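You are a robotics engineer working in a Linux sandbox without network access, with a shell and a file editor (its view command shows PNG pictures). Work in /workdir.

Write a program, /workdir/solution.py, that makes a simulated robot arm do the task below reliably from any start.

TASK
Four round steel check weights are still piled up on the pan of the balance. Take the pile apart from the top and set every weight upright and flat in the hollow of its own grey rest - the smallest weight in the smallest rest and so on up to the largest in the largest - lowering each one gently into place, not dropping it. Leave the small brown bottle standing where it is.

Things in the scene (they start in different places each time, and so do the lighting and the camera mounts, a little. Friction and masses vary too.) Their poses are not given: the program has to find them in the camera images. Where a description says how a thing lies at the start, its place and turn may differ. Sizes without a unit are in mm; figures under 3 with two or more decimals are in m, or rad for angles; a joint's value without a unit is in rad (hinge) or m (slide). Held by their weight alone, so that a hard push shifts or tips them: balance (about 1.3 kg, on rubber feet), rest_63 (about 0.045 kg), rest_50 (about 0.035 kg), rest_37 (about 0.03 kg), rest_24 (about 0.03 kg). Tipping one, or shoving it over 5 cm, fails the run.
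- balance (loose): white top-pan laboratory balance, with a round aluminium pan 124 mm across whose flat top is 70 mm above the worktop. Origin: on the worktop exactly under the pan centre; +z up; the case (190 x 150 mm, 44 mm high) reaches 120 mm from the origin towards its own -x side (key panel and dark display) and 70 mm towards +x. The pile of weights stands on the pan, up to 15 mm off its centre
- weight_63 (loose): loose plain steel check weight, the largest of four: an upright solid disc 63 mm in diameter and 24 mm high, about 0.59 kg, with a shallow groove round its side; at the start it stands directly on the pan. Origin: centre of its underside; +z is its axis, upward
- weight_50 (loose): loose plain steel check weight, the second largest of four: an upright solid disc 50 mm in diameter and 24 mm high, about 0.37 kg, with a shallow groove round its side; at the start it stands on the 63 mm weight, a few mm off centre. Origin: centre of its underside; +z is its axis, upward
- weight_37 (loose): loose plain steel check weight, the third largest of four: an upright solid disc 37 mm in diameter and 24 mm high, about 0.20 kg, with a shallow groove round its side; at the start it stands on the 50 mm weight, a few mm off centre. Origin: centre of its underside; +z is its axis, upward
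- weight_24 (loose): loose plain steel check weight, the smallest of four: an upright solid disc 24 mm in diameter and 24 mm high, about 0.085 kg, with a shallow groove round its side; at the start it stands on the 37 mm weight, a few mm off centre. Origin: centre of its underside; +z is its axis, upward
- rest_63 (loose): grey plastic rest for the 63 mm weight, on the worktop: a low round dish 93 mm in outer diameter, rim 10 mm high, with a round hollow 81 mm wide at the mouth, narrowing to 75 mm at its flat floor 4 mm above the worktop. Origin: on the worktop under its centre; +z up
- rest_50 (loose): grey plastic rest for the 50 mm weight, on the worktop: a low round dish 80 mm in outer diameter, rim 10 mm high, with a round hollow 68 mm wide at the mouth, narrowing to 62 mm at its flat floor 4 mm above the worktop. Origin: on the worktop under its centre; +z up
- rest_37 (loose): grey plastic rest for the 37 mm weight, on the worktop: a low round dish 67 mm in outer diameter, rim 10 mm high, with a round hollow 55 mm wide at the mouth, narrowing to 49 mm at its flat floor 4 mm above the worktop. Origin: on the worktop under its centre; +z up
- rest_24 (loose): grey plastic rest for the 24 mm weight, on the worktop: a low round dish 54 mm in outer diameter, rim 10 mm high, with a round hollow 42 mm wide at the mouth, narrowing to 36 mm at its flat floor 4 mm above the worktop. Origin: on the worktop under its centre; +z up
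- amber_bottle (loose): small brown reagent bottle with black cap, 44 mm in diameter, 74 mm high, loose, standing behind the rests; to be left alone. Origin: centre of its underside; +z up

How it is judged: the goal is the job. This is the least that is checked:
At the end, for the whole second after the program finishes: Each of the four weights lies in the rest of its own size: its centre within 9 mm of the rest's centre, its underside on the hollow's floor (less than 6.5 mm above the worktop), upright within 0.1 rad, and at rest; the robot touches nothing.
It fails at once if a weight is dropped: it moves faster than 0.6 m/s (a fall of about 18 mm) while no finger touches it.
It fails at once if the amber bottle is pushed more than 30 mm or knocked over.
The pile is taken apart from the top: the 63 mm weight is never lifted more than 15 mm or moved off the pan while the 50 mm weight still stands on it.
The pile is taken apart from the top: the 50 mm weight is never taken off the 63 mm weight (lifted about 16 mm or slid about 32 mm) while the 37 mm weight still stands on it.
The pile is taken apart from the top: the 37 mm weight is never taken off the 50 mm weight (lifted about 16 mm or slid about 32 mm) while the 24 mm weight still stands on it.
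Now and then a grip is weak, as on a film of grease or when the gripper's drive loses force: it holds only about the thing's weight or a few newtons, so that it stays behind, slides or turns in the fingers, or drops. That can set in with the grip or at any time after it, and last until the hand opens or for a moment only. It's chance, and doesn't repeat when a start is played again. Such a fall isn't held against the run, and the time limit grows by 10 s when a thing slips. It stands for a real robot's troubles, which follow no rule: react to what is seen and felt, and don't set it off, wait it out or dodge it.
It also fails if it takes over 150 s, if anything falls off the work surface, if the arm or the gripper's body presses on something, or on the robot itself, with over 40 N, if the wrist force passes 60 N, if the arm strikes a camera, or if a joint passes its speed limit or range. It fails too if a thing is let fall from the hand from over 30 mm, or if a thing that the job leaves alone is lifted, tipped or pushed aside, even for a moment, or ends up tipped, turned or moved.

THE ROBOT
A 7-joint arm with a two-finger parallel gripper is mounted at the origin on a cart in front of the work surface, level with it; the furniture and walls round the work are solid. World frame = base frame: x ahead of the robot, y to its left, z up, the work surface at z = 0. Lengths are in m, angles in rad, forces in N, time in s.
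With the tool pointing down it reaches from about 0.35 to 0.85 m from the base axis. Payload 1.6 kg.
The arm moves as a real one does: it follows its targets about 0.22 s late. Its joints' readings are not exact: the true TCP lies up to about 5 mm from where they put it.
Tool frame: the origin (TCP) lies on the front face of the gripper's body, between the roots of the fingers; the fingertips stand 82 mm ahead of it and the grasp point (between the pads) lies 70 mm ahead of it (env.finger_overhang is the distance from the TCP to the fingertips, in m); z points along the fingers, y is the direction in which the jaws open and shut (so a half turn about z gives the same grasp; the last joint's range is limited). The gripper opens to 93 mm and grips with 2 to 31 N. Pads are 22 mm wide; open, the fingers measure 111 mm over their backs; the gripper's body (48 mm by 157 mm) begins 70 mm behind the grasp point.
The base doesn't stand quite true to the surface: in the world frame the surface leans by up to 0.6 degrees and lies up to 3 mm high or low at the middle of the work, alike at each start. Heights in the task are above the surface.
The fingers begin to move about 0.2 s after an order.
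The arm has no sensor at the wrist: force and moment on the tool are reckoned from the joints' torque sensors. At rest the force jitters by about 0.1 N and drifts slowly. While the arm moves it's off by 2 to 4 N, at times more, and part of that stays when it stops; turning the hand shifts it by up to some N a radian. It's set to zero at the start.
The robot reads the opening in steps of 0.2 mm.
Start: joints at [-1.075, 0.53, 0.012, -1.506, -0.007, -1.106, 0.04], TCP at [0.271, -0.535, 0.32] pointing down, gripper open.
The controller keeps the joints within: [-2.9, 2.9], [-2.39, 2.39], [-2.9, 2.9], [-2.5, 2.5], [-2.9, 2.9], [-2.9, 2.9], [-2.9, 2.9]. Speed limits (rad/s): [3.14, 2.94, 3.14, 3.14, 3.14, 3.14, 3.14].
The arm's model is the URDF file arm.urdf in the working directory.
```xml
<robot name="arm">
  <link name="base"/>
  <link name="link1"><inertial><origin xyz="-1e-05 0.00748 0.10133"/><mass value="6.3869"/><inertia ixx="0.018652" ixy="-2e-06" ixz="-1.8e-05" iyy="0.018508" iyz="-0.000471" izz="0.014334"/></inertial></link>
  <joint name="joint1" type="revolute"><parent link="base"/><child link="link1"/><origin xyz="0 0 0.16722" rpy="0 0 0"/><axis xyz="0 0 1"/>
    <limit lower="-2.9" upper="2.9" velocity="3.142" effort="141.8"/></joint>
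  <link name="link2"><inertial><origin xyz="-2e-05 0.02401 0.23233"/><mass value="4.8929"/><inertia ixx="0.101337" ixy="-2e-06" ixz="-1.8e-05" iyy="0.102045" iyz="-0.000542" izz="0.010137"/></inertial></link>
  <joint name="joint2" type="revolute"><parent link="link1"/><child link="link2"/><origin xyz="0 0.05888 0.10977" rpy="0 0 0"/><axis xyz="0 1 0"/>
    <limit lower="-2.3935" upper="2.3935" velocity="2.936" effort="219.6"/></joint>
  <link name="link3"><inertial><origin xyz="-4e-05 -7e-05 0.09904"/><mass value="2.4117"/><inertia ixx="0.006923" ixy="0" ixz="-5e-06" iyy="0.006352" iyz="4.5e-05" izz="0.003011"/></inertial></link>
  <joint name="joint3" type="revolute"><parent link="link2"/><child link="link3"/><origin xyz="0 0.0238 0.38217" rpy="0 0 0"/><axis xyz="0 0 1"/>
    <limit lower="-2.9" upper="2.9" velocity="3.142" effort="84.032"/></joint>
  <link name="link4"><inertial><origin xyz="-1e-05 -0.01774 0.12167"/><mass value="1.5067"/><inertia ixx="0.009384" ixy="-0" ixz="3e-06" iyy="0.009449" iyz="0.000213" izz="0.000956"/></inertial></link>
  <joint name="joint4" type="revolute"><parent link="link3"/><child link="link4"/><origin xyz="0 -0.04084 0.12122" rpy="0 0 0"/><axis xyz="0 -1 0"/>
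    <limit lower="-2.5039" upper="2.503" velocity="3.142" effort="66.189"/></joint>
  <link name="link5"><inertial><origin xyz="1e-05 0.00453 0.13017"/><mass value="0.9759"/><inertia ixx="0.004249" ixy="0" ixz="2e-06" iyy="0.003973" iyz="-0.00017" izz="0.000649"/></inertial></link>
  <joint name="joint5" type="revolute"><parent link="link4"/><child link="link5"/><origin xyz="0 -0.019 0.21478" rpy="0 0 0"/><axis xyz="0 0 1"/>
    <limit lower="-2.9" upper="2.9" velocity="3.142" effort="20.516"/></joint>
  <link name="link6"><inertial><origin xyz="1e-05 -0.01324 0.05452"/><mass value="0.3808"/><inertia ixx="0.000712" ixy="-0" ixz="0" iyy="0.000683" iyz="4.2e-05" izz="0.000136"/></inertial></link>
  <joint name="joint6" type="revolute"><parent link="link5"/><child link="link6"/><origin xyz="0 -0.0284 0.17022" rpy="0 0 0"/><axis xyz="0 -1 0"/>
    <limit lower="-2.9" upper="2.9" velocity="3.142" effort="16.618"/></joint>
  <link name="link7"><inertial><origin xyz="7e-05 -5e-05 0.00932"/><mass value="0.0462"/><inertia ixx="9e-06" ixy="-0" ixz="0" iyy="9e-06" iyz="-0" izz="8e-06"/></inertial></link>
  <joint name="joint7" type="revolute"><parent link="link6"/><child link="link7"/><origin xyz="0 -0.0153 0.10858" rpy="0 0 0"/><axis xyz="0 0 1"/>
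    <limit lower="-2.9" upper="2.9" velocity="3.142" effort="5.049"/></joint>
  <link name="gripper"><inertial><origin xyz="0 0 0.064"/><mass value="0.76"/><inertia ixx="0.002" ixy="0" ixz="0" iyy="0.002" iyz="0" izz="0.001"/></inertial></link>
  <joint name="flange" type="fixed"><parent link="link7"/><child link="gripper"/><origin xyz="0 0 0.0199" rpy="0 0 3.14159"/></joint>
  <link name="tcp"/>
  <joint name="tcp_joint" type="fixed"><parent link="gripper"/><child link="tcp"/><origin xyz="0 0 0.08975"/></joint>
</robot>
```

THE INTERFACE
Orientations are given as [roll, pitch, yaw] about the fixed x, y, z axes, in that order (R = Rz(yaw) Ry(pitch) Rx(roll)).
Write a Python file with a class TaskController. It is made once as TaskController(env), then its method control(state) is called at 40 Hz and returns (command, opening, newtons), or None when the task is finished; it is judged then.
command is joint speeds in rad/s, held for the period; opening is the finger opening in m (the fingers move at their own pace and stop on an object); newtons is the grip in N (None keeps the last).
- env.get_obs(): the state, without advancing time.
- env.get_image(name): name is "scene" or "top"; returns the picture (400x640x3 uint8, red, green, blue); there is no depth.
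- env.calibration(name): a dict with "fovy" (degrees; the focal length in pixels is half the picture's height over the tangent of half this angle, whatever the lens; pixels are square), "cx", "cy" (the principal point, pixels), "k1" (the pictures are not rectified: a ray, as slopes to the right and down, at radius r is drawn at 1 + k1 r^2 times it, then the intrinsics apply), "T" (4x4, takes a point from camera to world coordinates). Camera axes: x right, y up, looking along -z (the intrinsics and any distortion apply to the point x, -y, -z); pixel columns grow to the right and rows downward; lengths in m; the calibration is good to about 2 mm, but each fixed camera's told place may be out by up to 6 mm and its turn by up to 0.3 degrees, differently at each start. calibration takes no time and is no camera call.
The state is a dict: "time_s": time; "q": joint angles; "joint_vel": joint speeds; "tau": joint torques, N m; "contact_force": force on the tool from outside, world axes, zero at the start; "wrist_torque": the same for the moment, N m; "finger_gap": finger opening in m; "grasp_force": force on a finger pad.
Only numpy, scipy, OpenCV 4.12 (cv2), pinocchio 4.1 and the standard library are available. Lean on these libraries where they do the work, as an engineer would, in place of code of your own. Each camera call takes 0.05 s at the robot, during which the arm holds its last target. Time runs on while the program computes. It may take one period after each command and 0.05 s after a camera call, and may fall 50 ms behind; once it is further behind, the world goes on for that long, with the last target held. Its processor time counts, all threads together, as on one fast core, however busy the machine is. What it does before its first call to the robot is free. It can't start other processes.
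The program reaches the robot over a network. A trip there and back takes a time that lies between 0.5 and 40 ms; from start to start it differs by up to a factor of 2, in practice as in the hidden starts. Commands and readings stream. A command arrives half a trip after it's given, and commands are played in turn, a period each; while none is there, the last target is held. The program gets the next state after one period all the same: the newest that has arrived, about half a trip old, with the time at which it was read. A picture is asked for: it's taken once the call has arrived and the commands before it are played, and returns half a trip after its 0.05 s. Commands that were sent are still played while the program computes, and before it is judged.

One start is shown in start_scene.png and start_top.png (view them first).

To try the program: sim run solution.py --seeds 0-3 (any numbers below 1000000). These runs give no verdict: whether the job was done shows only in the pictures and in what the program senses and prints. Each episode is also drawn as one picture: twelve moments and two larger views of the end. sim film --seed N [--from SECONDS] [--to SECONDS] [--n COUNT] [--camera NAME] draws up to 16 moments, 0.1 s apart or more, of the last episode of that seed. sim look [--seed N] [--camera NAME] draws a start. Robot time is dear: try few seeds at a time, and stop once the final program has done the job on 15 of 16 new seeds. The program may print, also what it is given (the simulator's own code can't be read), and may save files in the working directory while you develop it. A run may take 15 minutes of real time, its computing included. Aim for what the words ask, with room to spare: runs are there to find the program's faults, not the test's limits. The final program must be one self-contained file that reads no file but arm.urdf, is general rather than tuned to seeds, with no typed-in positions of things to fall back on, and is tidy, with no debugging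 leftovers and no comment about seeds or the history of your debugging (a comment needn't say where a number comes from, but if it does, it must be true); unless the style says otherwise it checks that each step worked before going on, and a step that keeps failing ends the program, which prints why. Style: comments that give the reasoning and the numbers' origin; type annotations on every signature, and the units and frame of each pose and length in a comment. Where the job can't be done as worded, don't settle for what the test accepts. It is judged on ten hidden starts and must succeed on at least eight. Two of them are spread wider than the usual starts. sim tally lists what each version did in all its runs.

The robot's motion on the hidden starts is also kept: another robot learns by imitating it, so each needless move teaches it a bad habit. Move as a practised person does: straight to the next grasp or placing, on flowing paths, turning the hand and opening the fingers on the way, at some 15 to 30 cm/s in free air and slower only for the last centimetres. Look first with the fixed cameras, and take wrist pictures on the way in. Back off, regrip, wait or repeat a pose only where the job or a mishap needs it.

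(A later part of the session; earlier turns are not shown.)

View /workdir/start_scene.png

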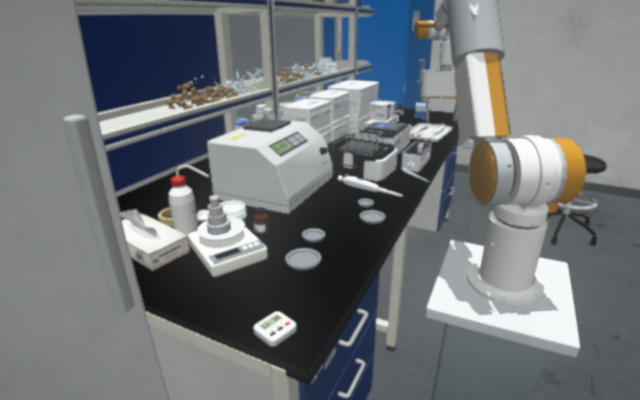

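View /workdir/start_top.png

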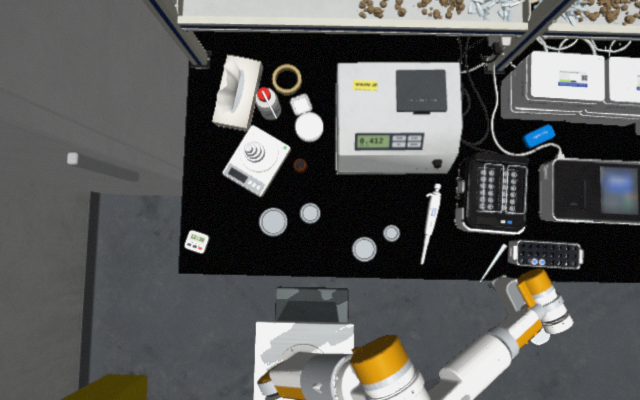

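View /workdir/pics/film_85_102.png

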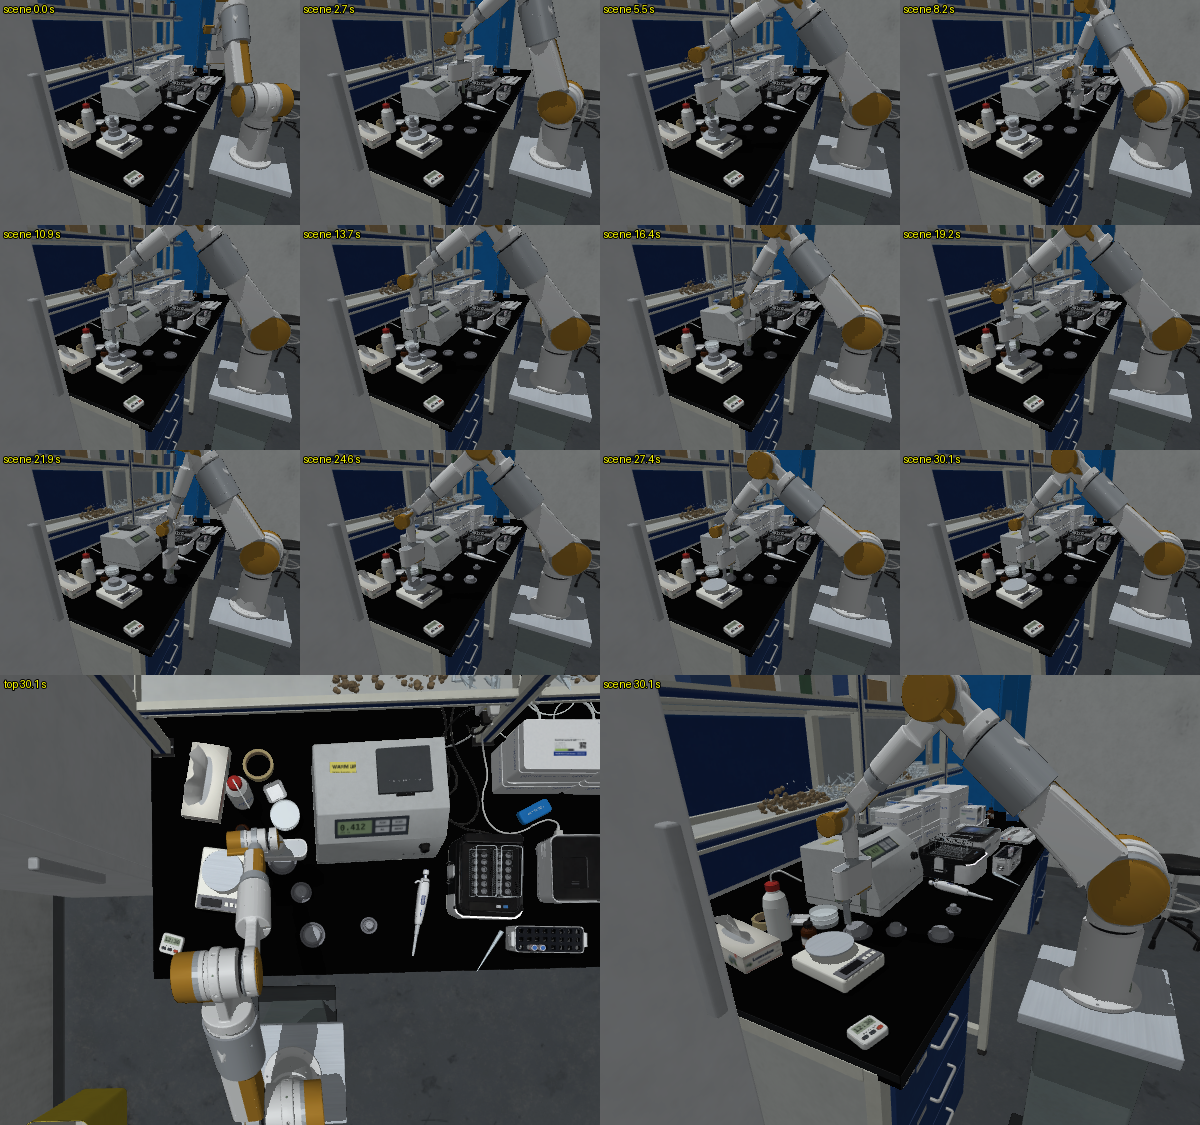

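```bash
cd /workdir; sim run solution.py --seeds 104-107 2>&1 | grep -v 'attempt 1'; cat > dev/ends.py <<'E'
import cv2,glob,sys,numpy as np,os
rows=[]
for s in sys.argv[1:]:
    f=max(glob.glob(f'pics/film_*_{s}.png'),key=os.path.getmtime); im=cv2.imread(f)
    a=im[790:1000,130:440]; b=im[850:1020,760:1011]
    r=np.hstack([cv2.resize(x,(620,420),interpolation=cv2.INTER_CUBIC) for x in(a,b)])
    r=(255*(r/255)**.75).astype(np.uint8); cv2.putText(r,s,(5,25),0,.9,(0,255,255),2); rows.append(r)
cv2.imwrite('z.png',np.vstack(rows))
E
python3 dev/ends.py 100 101 102 103; cp z.png z1.png; python3 dev/ends.py 104 105 106 107
```

View /workdir/z1.png

View /workdir/z.png

```text
seed 104: ran (31.93 s, 0.21 s of it while the program computed)
  peaks (forces smoothed over 0.04 s; joint_speed as a share of its limit): {'wrist_N': 9.28, 'joint_speed': 0.2}
  printed:
seed 105: ran (32.26 s, 0.19 s of it while the program computed)
  peaks (forces smoothed over 0.04 s; joint_speed as a share of its limit): {'wrist_N': 12.25, 'joint_speed': 0.21}
  printed:
seed 106: ran (29.4 s, 0.2 s of it while the program computed)
  peaks (forces smoothed over 0.04 s; joint_speed as a share of its limit): {'wrist_N': 13.12, 'joint_speed': 0.23}
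  printed:
seed 107: ran (27.97 s, 0.2 s of it while the program computed)
  peaks (forces smoothed over 0.04 s; joint_speed as a share of its limit): {'wrist_N': 11.33, 'joint_speed': 0.18}
  printed:
seed 104 drawn, picture: /workdir/pics/film_89_104.png
seed 105 drawn, picture: /workdir/pics/film_89_105.png
seed 106 drawn, picture: /workdir/pics/film_89_106.png
seed 107 drawn, picture: /workdir/pics/film_89_107.png
4 run
```

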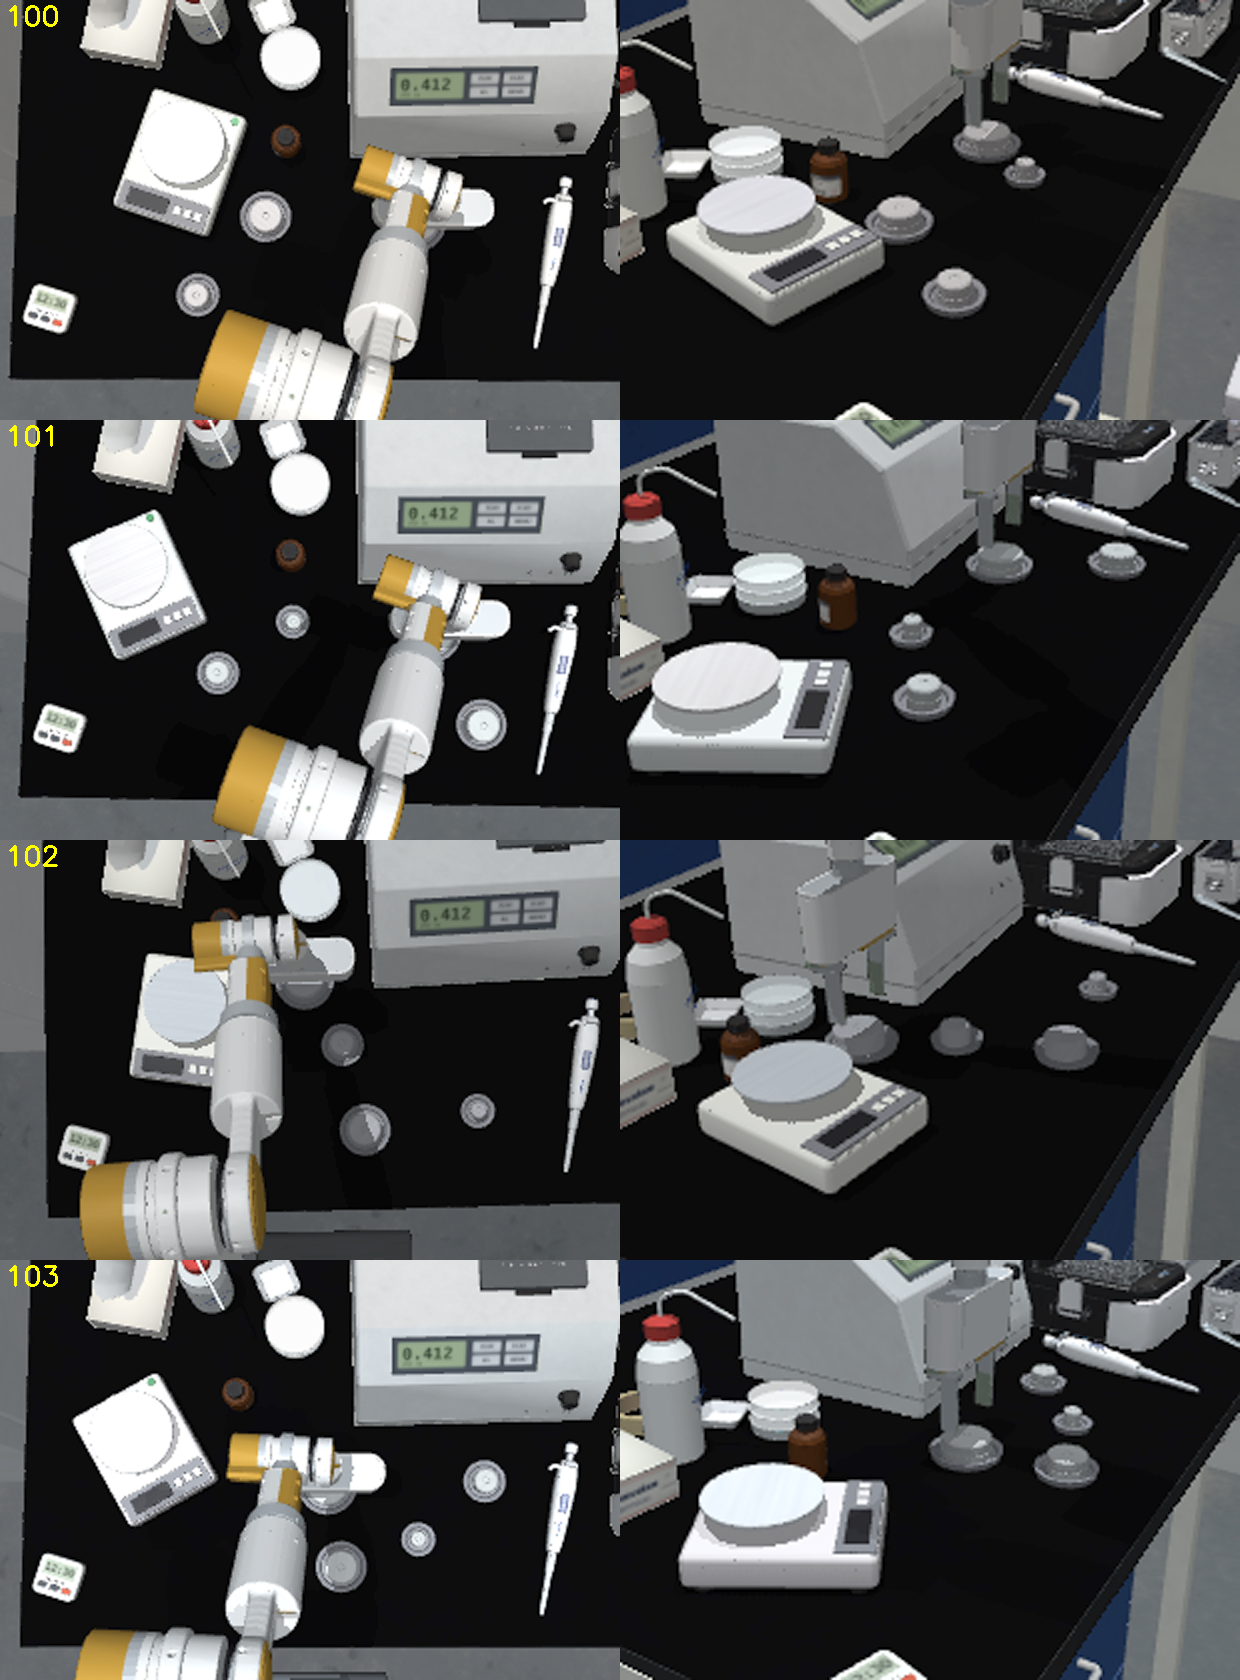

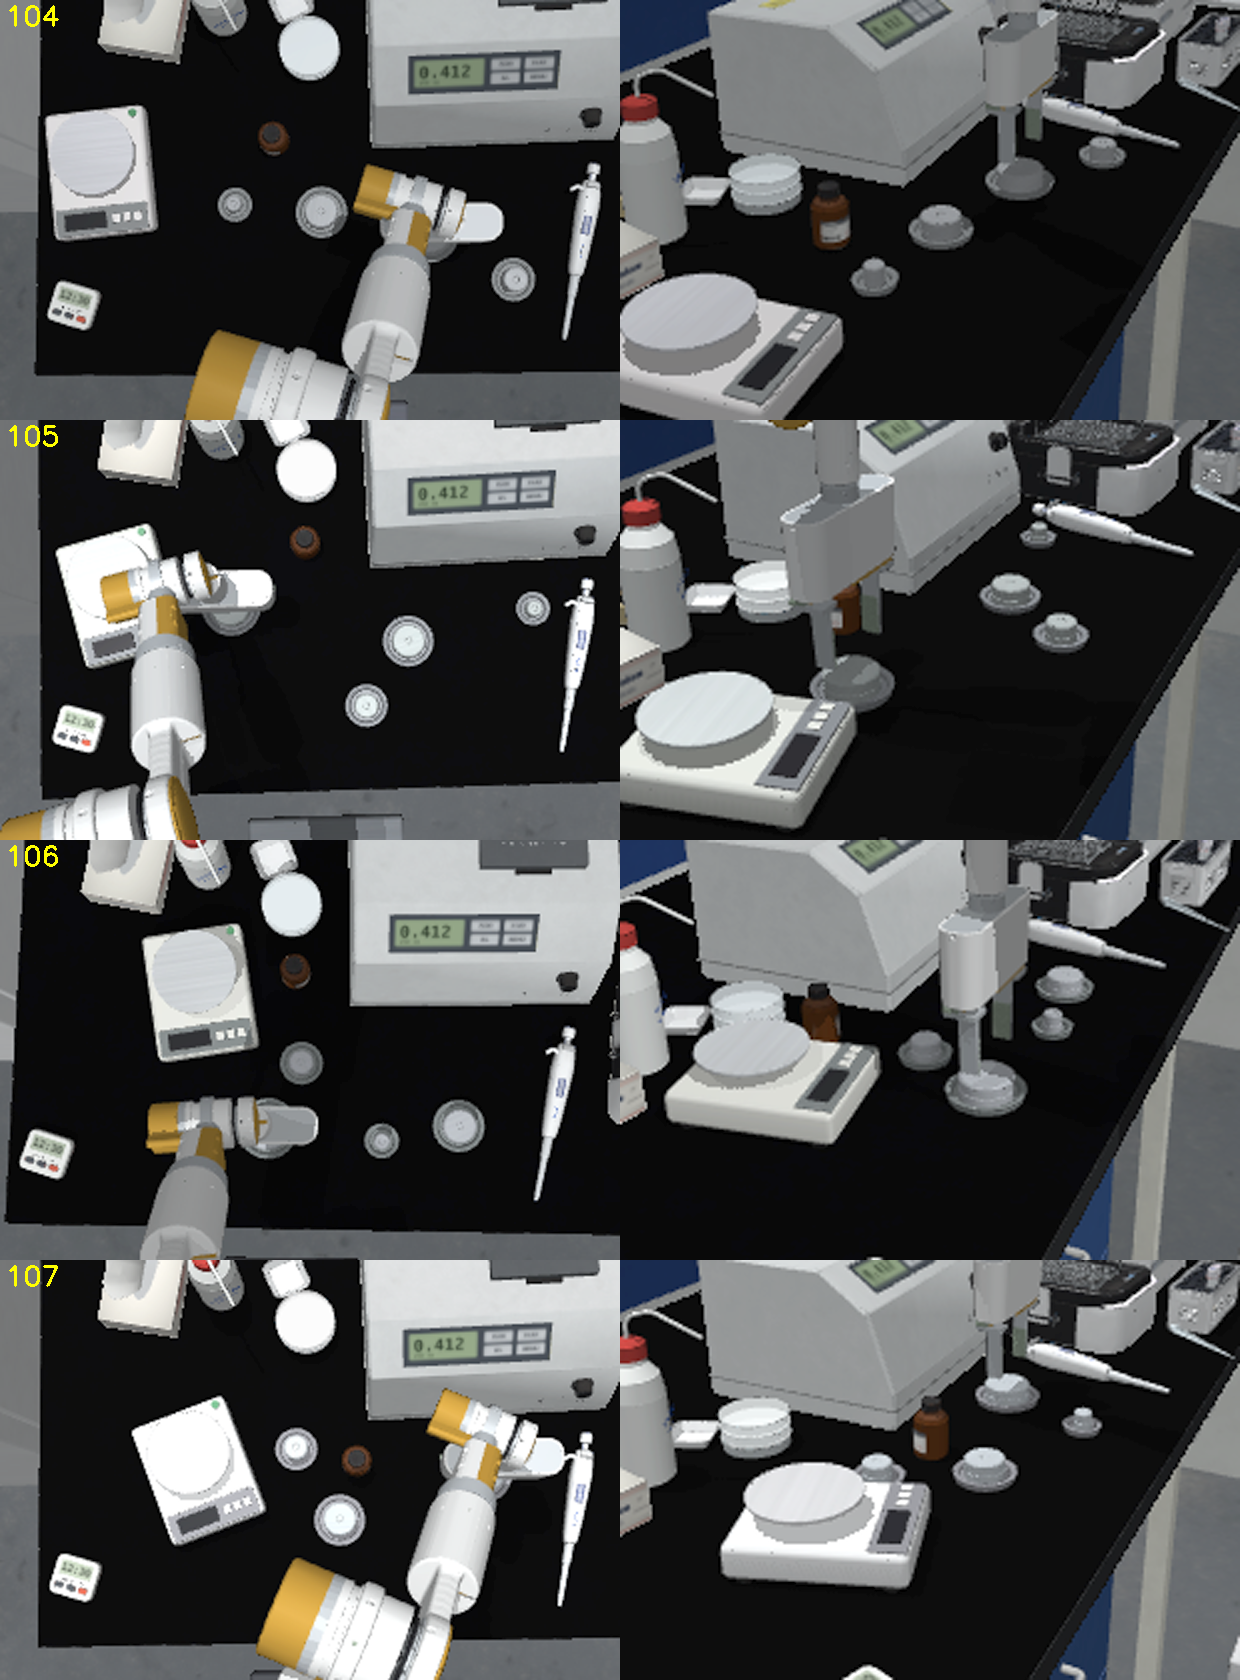

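```bash
cd /workdir; sim run solution.py --seeds 108-111 2>&1 | grep -v drawn; python3 dev/ends.py 108 109 110 111
```

View /workdir/z.png

```text
seed 108: ran (30.47 s, 0.19 s of it while the program computed)
  peaks (forces smoothed over 0.04 s; joint_speed as a share of its limit): {'wrist_N': 12.2, 'joint_speed': 0.31}
  printed:
    weight_24 is in its rest (attempt 1)
    weight_37 is in its rest (attempt 1)
    weight_50 is in its rest (attempt 2)
    weight_63 is in its rest (attempt 1)
seed 109: ran (26.97 s, 0.19 s of it while the program computed)
  peaks (forces smoothed over 0.04 s; joint_speed as a share of its limit): {'wrist_N': 11.27, 'joint_speed': 0.2}
  printed:
    weight_24 is in its rest (attempt 1)
    weight_37 is in its rest (attempt 1)
    weight_50 is in its rest (attempt 1)
    weight_63 is in its rest (attempt 1)
seed 110: ran (28.37 s, 0.22 s of it while the program computed)
  peaks (forces smoothed over 0.04 s; joint_speed as a share of its limit): {'wrist_N': 13.56, 'joint_speed': 0.21}
  printed:
    weight_24 is in its rest (attempt 1)
    weight_37 is in its rest (attempt 1)
    weight_50 is in its rest (attempt 1)
    weight_63 is in its rest (attempt 1)
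seed 111: ran (28.67 s, 0.21 s of it while the program computed)
  peaks (forces smoothed over 0.04 s; joint_speed as a share of its limit): {'wrist_N': 13.6, 'joint_speed': 0.21}
  printed:
    weight_24 is in its rest (attempt 1)
    weight_37 is in its rest (attempt 1)
    weight_50 is in its rest (attempt 1)
    weight_63 is in its rest (attempt 1)
4 run
```

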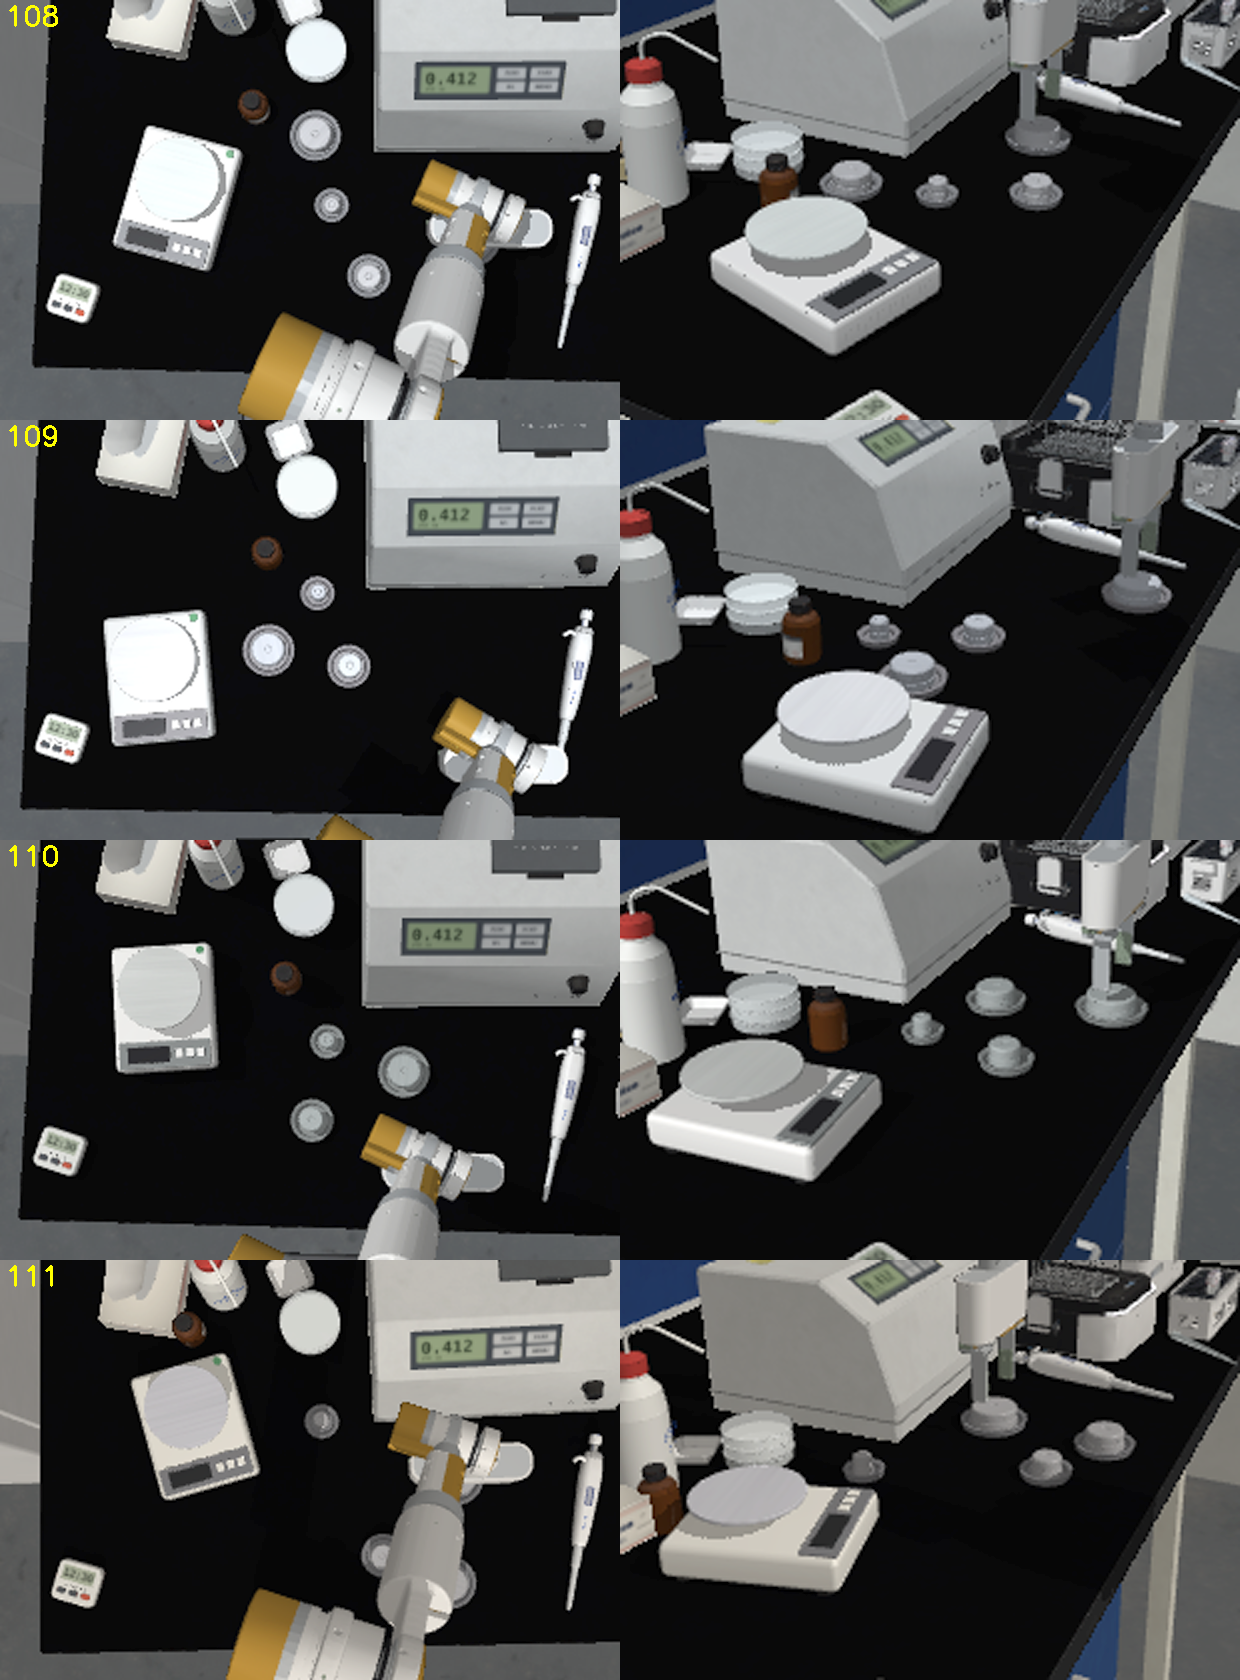

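```bash
cd /workdir; sim run solution.py --seeds 112-115 2>&1 | grep -v drawn; python3 dev/ends.py 112 113 114 115
```

View /workdir/z.png

```text
seed 112: ran (30.23 s, 0.2 s of it while the program computed)
  peaks (forces smoothed over 0.04 s; joint_speed as a share of its limit): {'wrist_N': 10.01, 'joint_speed': 0.22}
  printed:
    weight_24 is in its rest (attempt 1)
    weight_37 is in its rest (attempt 1)
    weight_50 is in its rest (attempt 1)
    weight_63 is in its rest (attempt 1)
seed 113: ran (30.03 s, 0.2 s of it while the program computed)
  peaks (forces smoothed over 0.04 s; joint_speed as a share of its limit): {'wrist_N': 11.95, 'joint_speed': 0.19}
  printed:
    weight_24 is in its rest (attempt 1)
    weight_37 is in its rest (attempt 1)
    weight_50 is in its rest (attempt 1)
    weight_63 is in its rest (attempt 1)
seed 114: ran (27.02 s, 0.2 s of it while the program computed)
  peaks (forces smoothed over 0.04 s; joint_speed as a share of its limit): {'wrist_N': 13.48, 'joint_speed': 0.25}
  printed:
    weight_24 is in its rest (attempt 1)
    weight_37 is in its rest (attempt 1)
    weight_50 is in its rest (attempt 1)
    weight_63 is in its rest (attempt 1)
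seed 115: ran (26.32 s, 0.21 s of it while the program computed)
  peaks (forces smoothed over 0.04 s; joint_speed as a share of its limit): {'wrist_N': 11.96, 'joint_speed': 0.17}
  printed:
    weight_24 is in its rest (attempt 1)
    weight_37 is in its rest (attempt 1)
    weight_50 is in its rest (attempt 1)
    weight_63 is in its rest (attempt 1)
4 run
```

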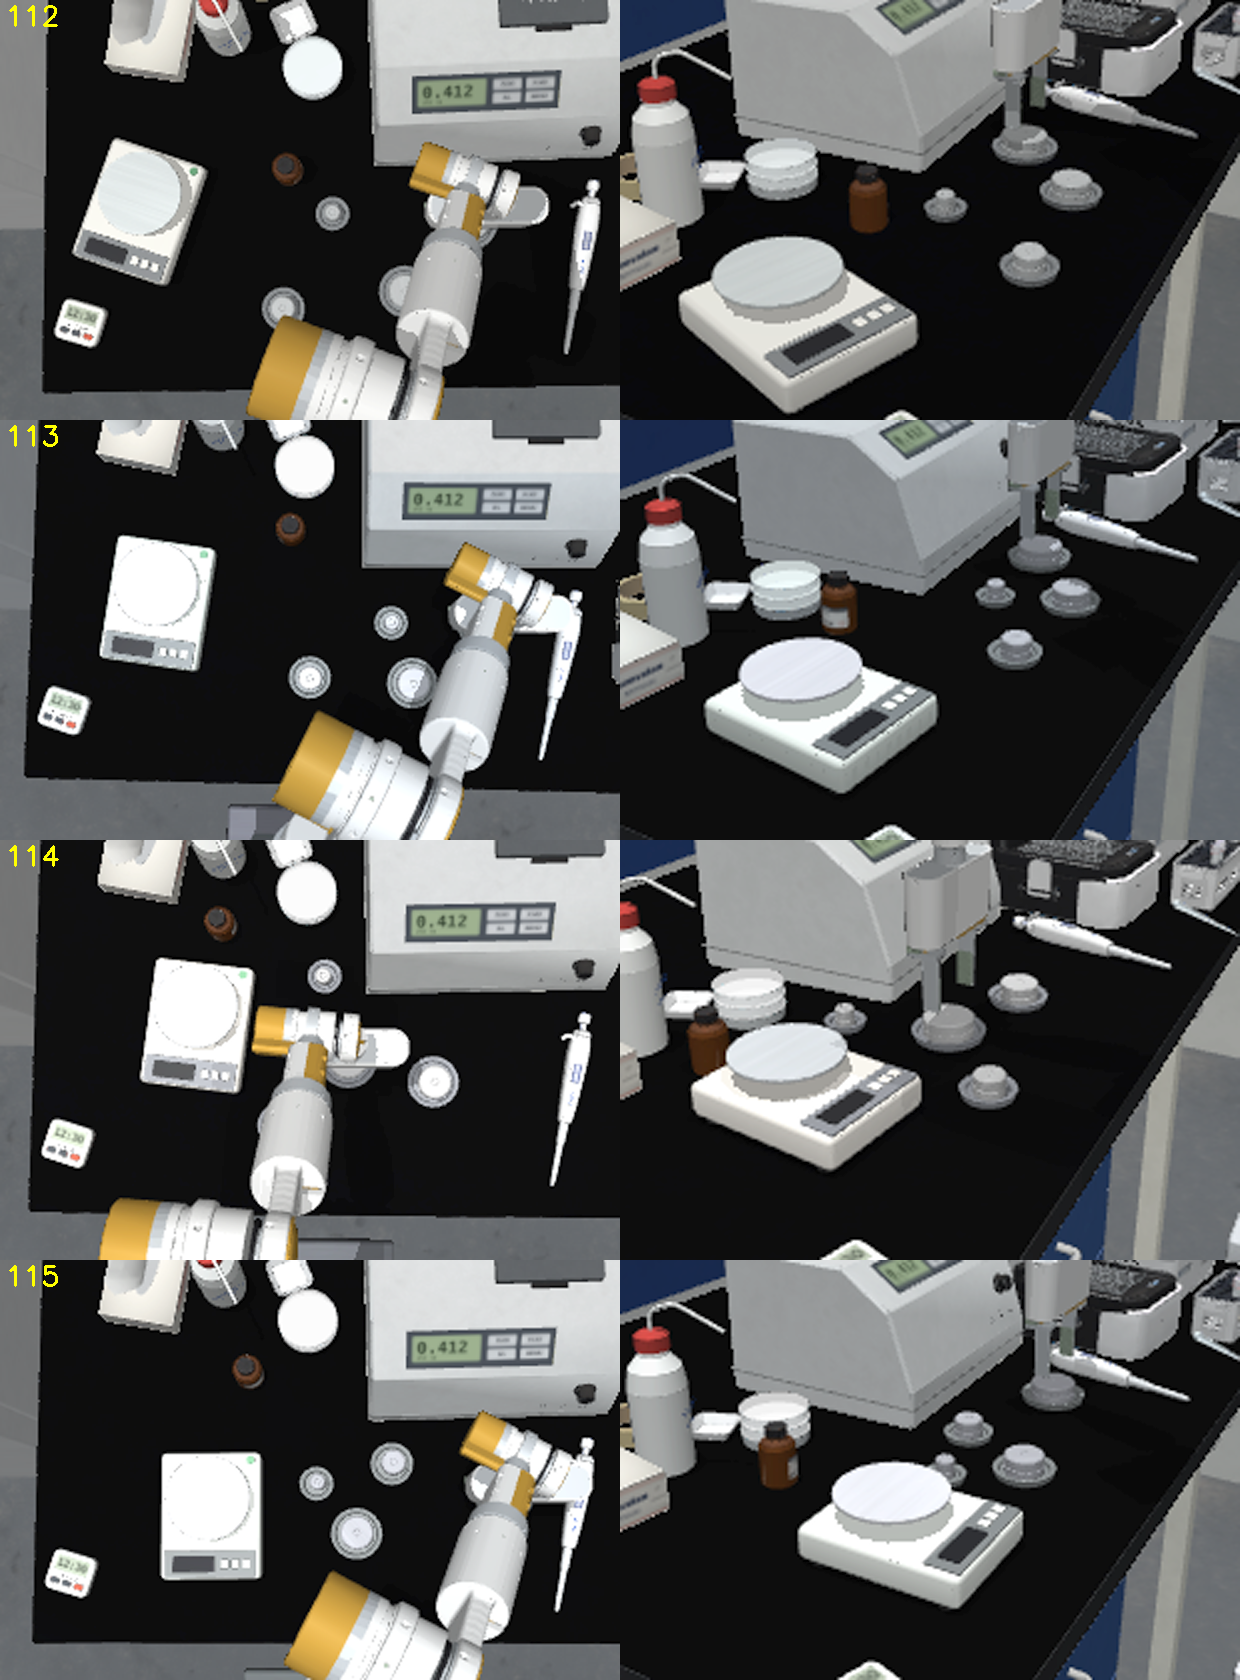

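```bash
cd /workdir; sim tally | tail -15; sim film --seed 108 --from 13 --to 21 --n 16 --camera scene; sim film --seed 113 --n 2 --camera top; python3 - <<'E'
import cv2,glob,os,numpy as np
T=[]
for s in range(100,116):
    im=cv2.imread(max(glob.glob(f'pics/film_*_{s}.png') if s not in(108,113) else sorted(glob.glob(f'pics/film_*_{s}.png'),key=os.path.getmtime)[:1],key=os.path.getmtime))
    a=im[0:225,0:300].astype(int); b=im[450:675,900:1200].astype(int)
    d=np.clip(abs(a-b).max(2)*3,0,255).astype(np.uint8); g=cv2.cvtColor(a.astype(np.uint8),cv2.COLOR_BGR2GRAY)//2
    t=cv2.resize(np.dstack([g,g,np.maximum(g,d)])[70:200,50:210],(400,325)); cv2.putText(t,str(s),(5,20),0,.7,(0,255,255),2); T.append(t)
cv2.imwrite('z.png',np.vstack([np.hstack(T[i:i+4]) for i in range(0,16,4)]))
E
```

View /workdir/z.png

```text
versions 1-1: 2 runs
version 2, probe.py: 46 runs, on seeds 2-15,20,24,30-59; peak wrist force 0 N, highest fall 0 mm, largest shift of a thing to be left alone 0 mm
version 3, probe2.py: 1 runs, on seeds 0; peak wrist force 1 N, highest fall 0 mm, largest shift of a thing to be left alone 0 mm
version 4, devrun.py: 1 runs, on seeds 0; peak wrist force 21 N, highest fall 0 mm, largest shift of a thing to be left alone 0 mm
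version 5, devrun.py: 8 runs, on seeds 1-8; peak wrist force 51 N, highest fall 0 mm, largest shift of a thing to be left alone 0 mm
version 6, devrun.py: 2 runs, on seeds 5-6; peak wrist force 1 N, highest fall 97 mm, largest shift of a thing to be left alone 0 mm
version 7, devrun.py: 6 runs, on seeds 10-15; peak wrist force 60 N, highest fall 621 mm, largest shift of a thing to be left alone 0 mm
version 8, devrun.py: 4 runs, on seeds 10,12,14-15; peak wrist force 13 N, highest fall 120 mm, largest shift of a thing to be left alone 0 mm
version 9, devrun.py: 2 runs, on seeds 20-21; peak wrist force 61 N, highest fall 0 mm, largest shift of a thing to be left alone 0 mm
version 10, devrun.py: 3 runs, on seeds 13,22-23; peak wrist force 52 N, highest fall 32 mm, largest shift of a thing to be left alone 0 mm
version 11, devrun.py: 3 runs, on seeds 12,24-25; peak wrist force 12 N, highest fall 118 mm, largest shift of a thing to be left alone 0 mm
version 12, devrun.py: 3 runs, on seeds 5,20,24; peak wrist force 14 N, highest fall 0 mm, largest shift of a thing to be left alone 0 mm
version 13, solution.py as it stands: 16 runs, on seeds 100-115; peak wrist force 14 N, highest fall 0 mm, largest shift of a thing to be left alone 0 mm
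picture: /workdir/pics/part_2_108.png
picture: /workdir/pics/part_3_113.png
```

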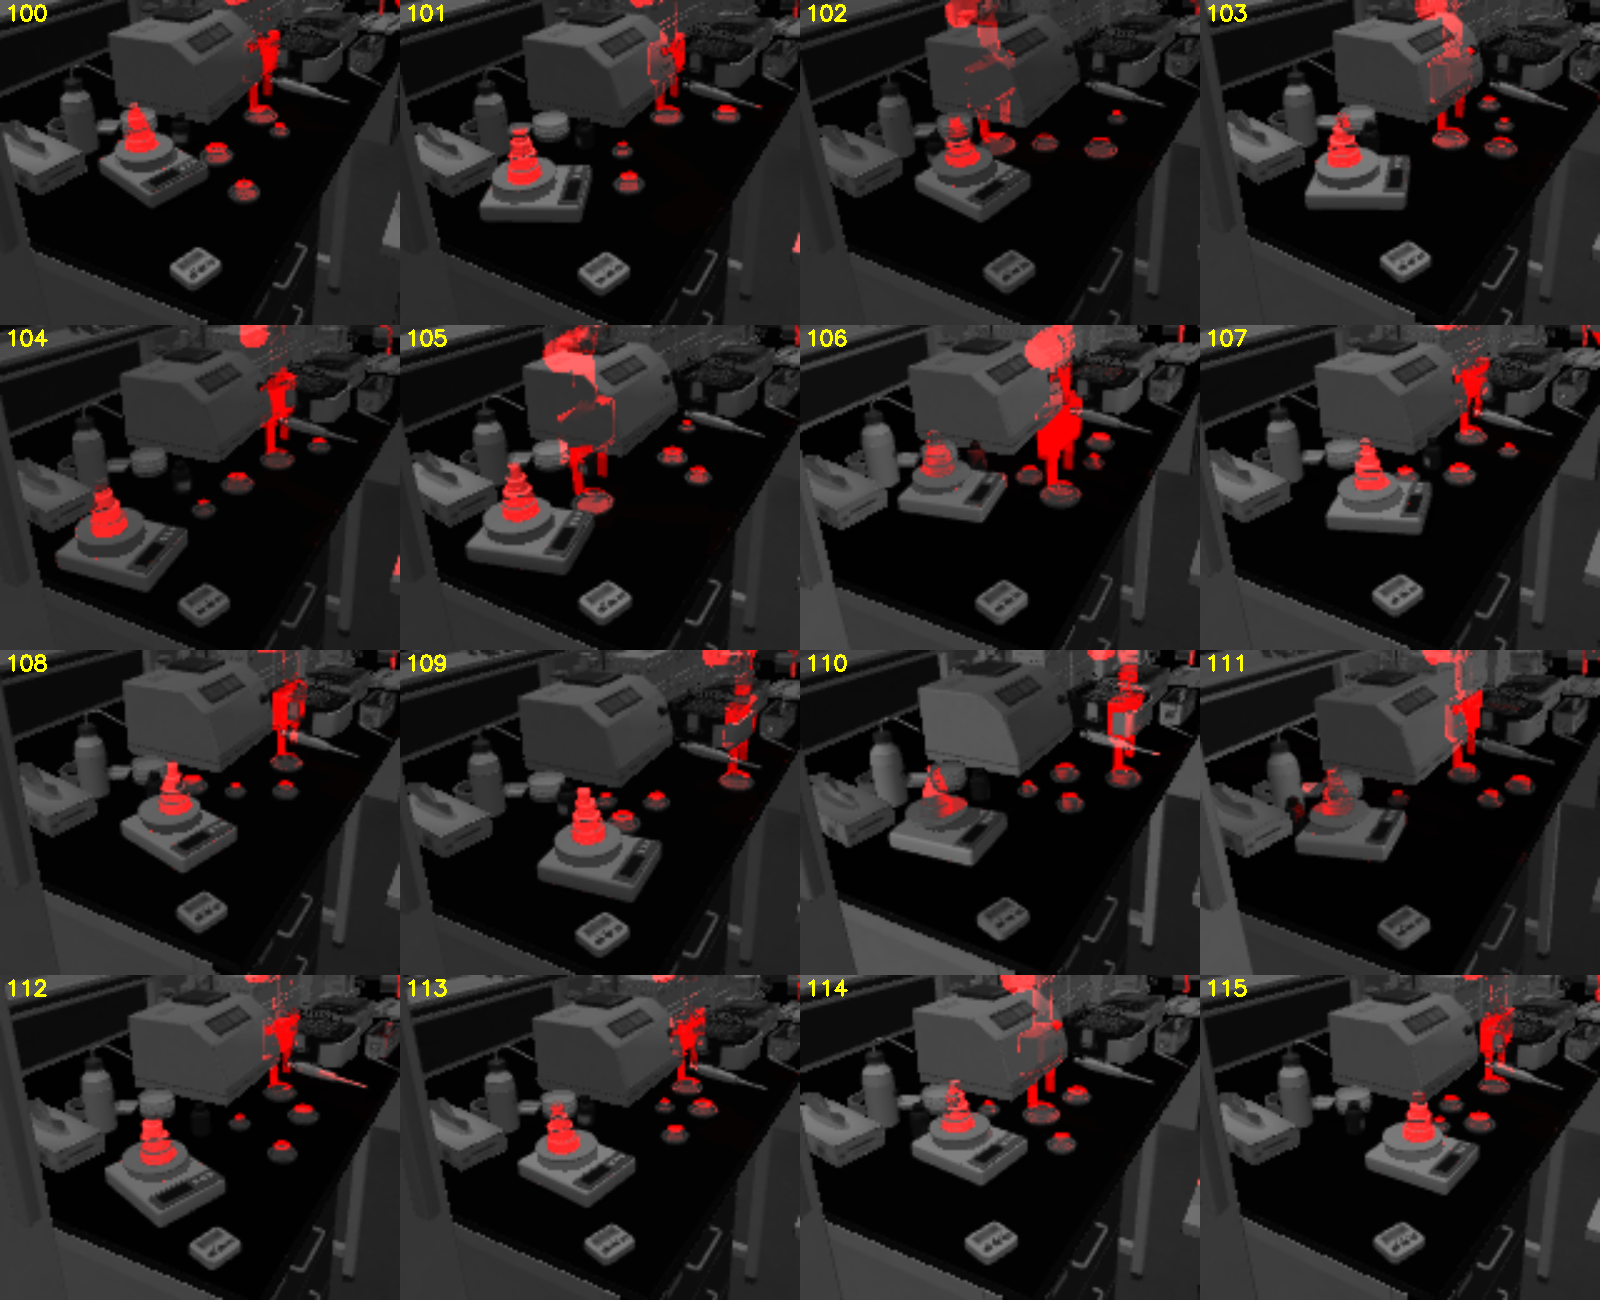

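View /workdir/pics/part_2_108.png

```bash
cd /workdir; grep -nE 'dbg|seed|open\(|pickle|print' solution.py; wc -l solution.py
```

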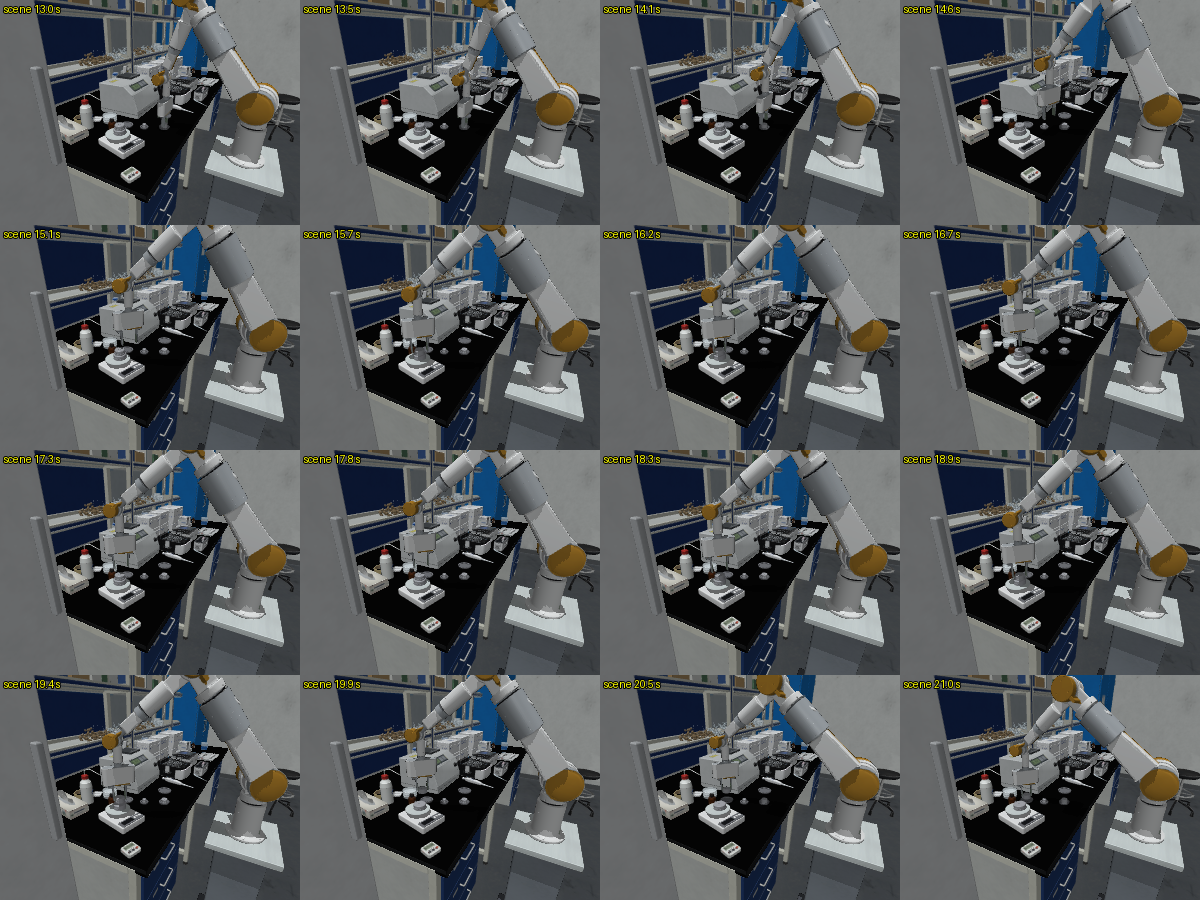

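```text
520:        Seen from above, a thing covers its own footprint, so its patch is a safe bound."""
952:            print(f"Stopped: {error}")
1066:                print(f"{WEIGHT_NAMES[i]} is in its rest (attempt {attempt})")
1286 solution.py
```

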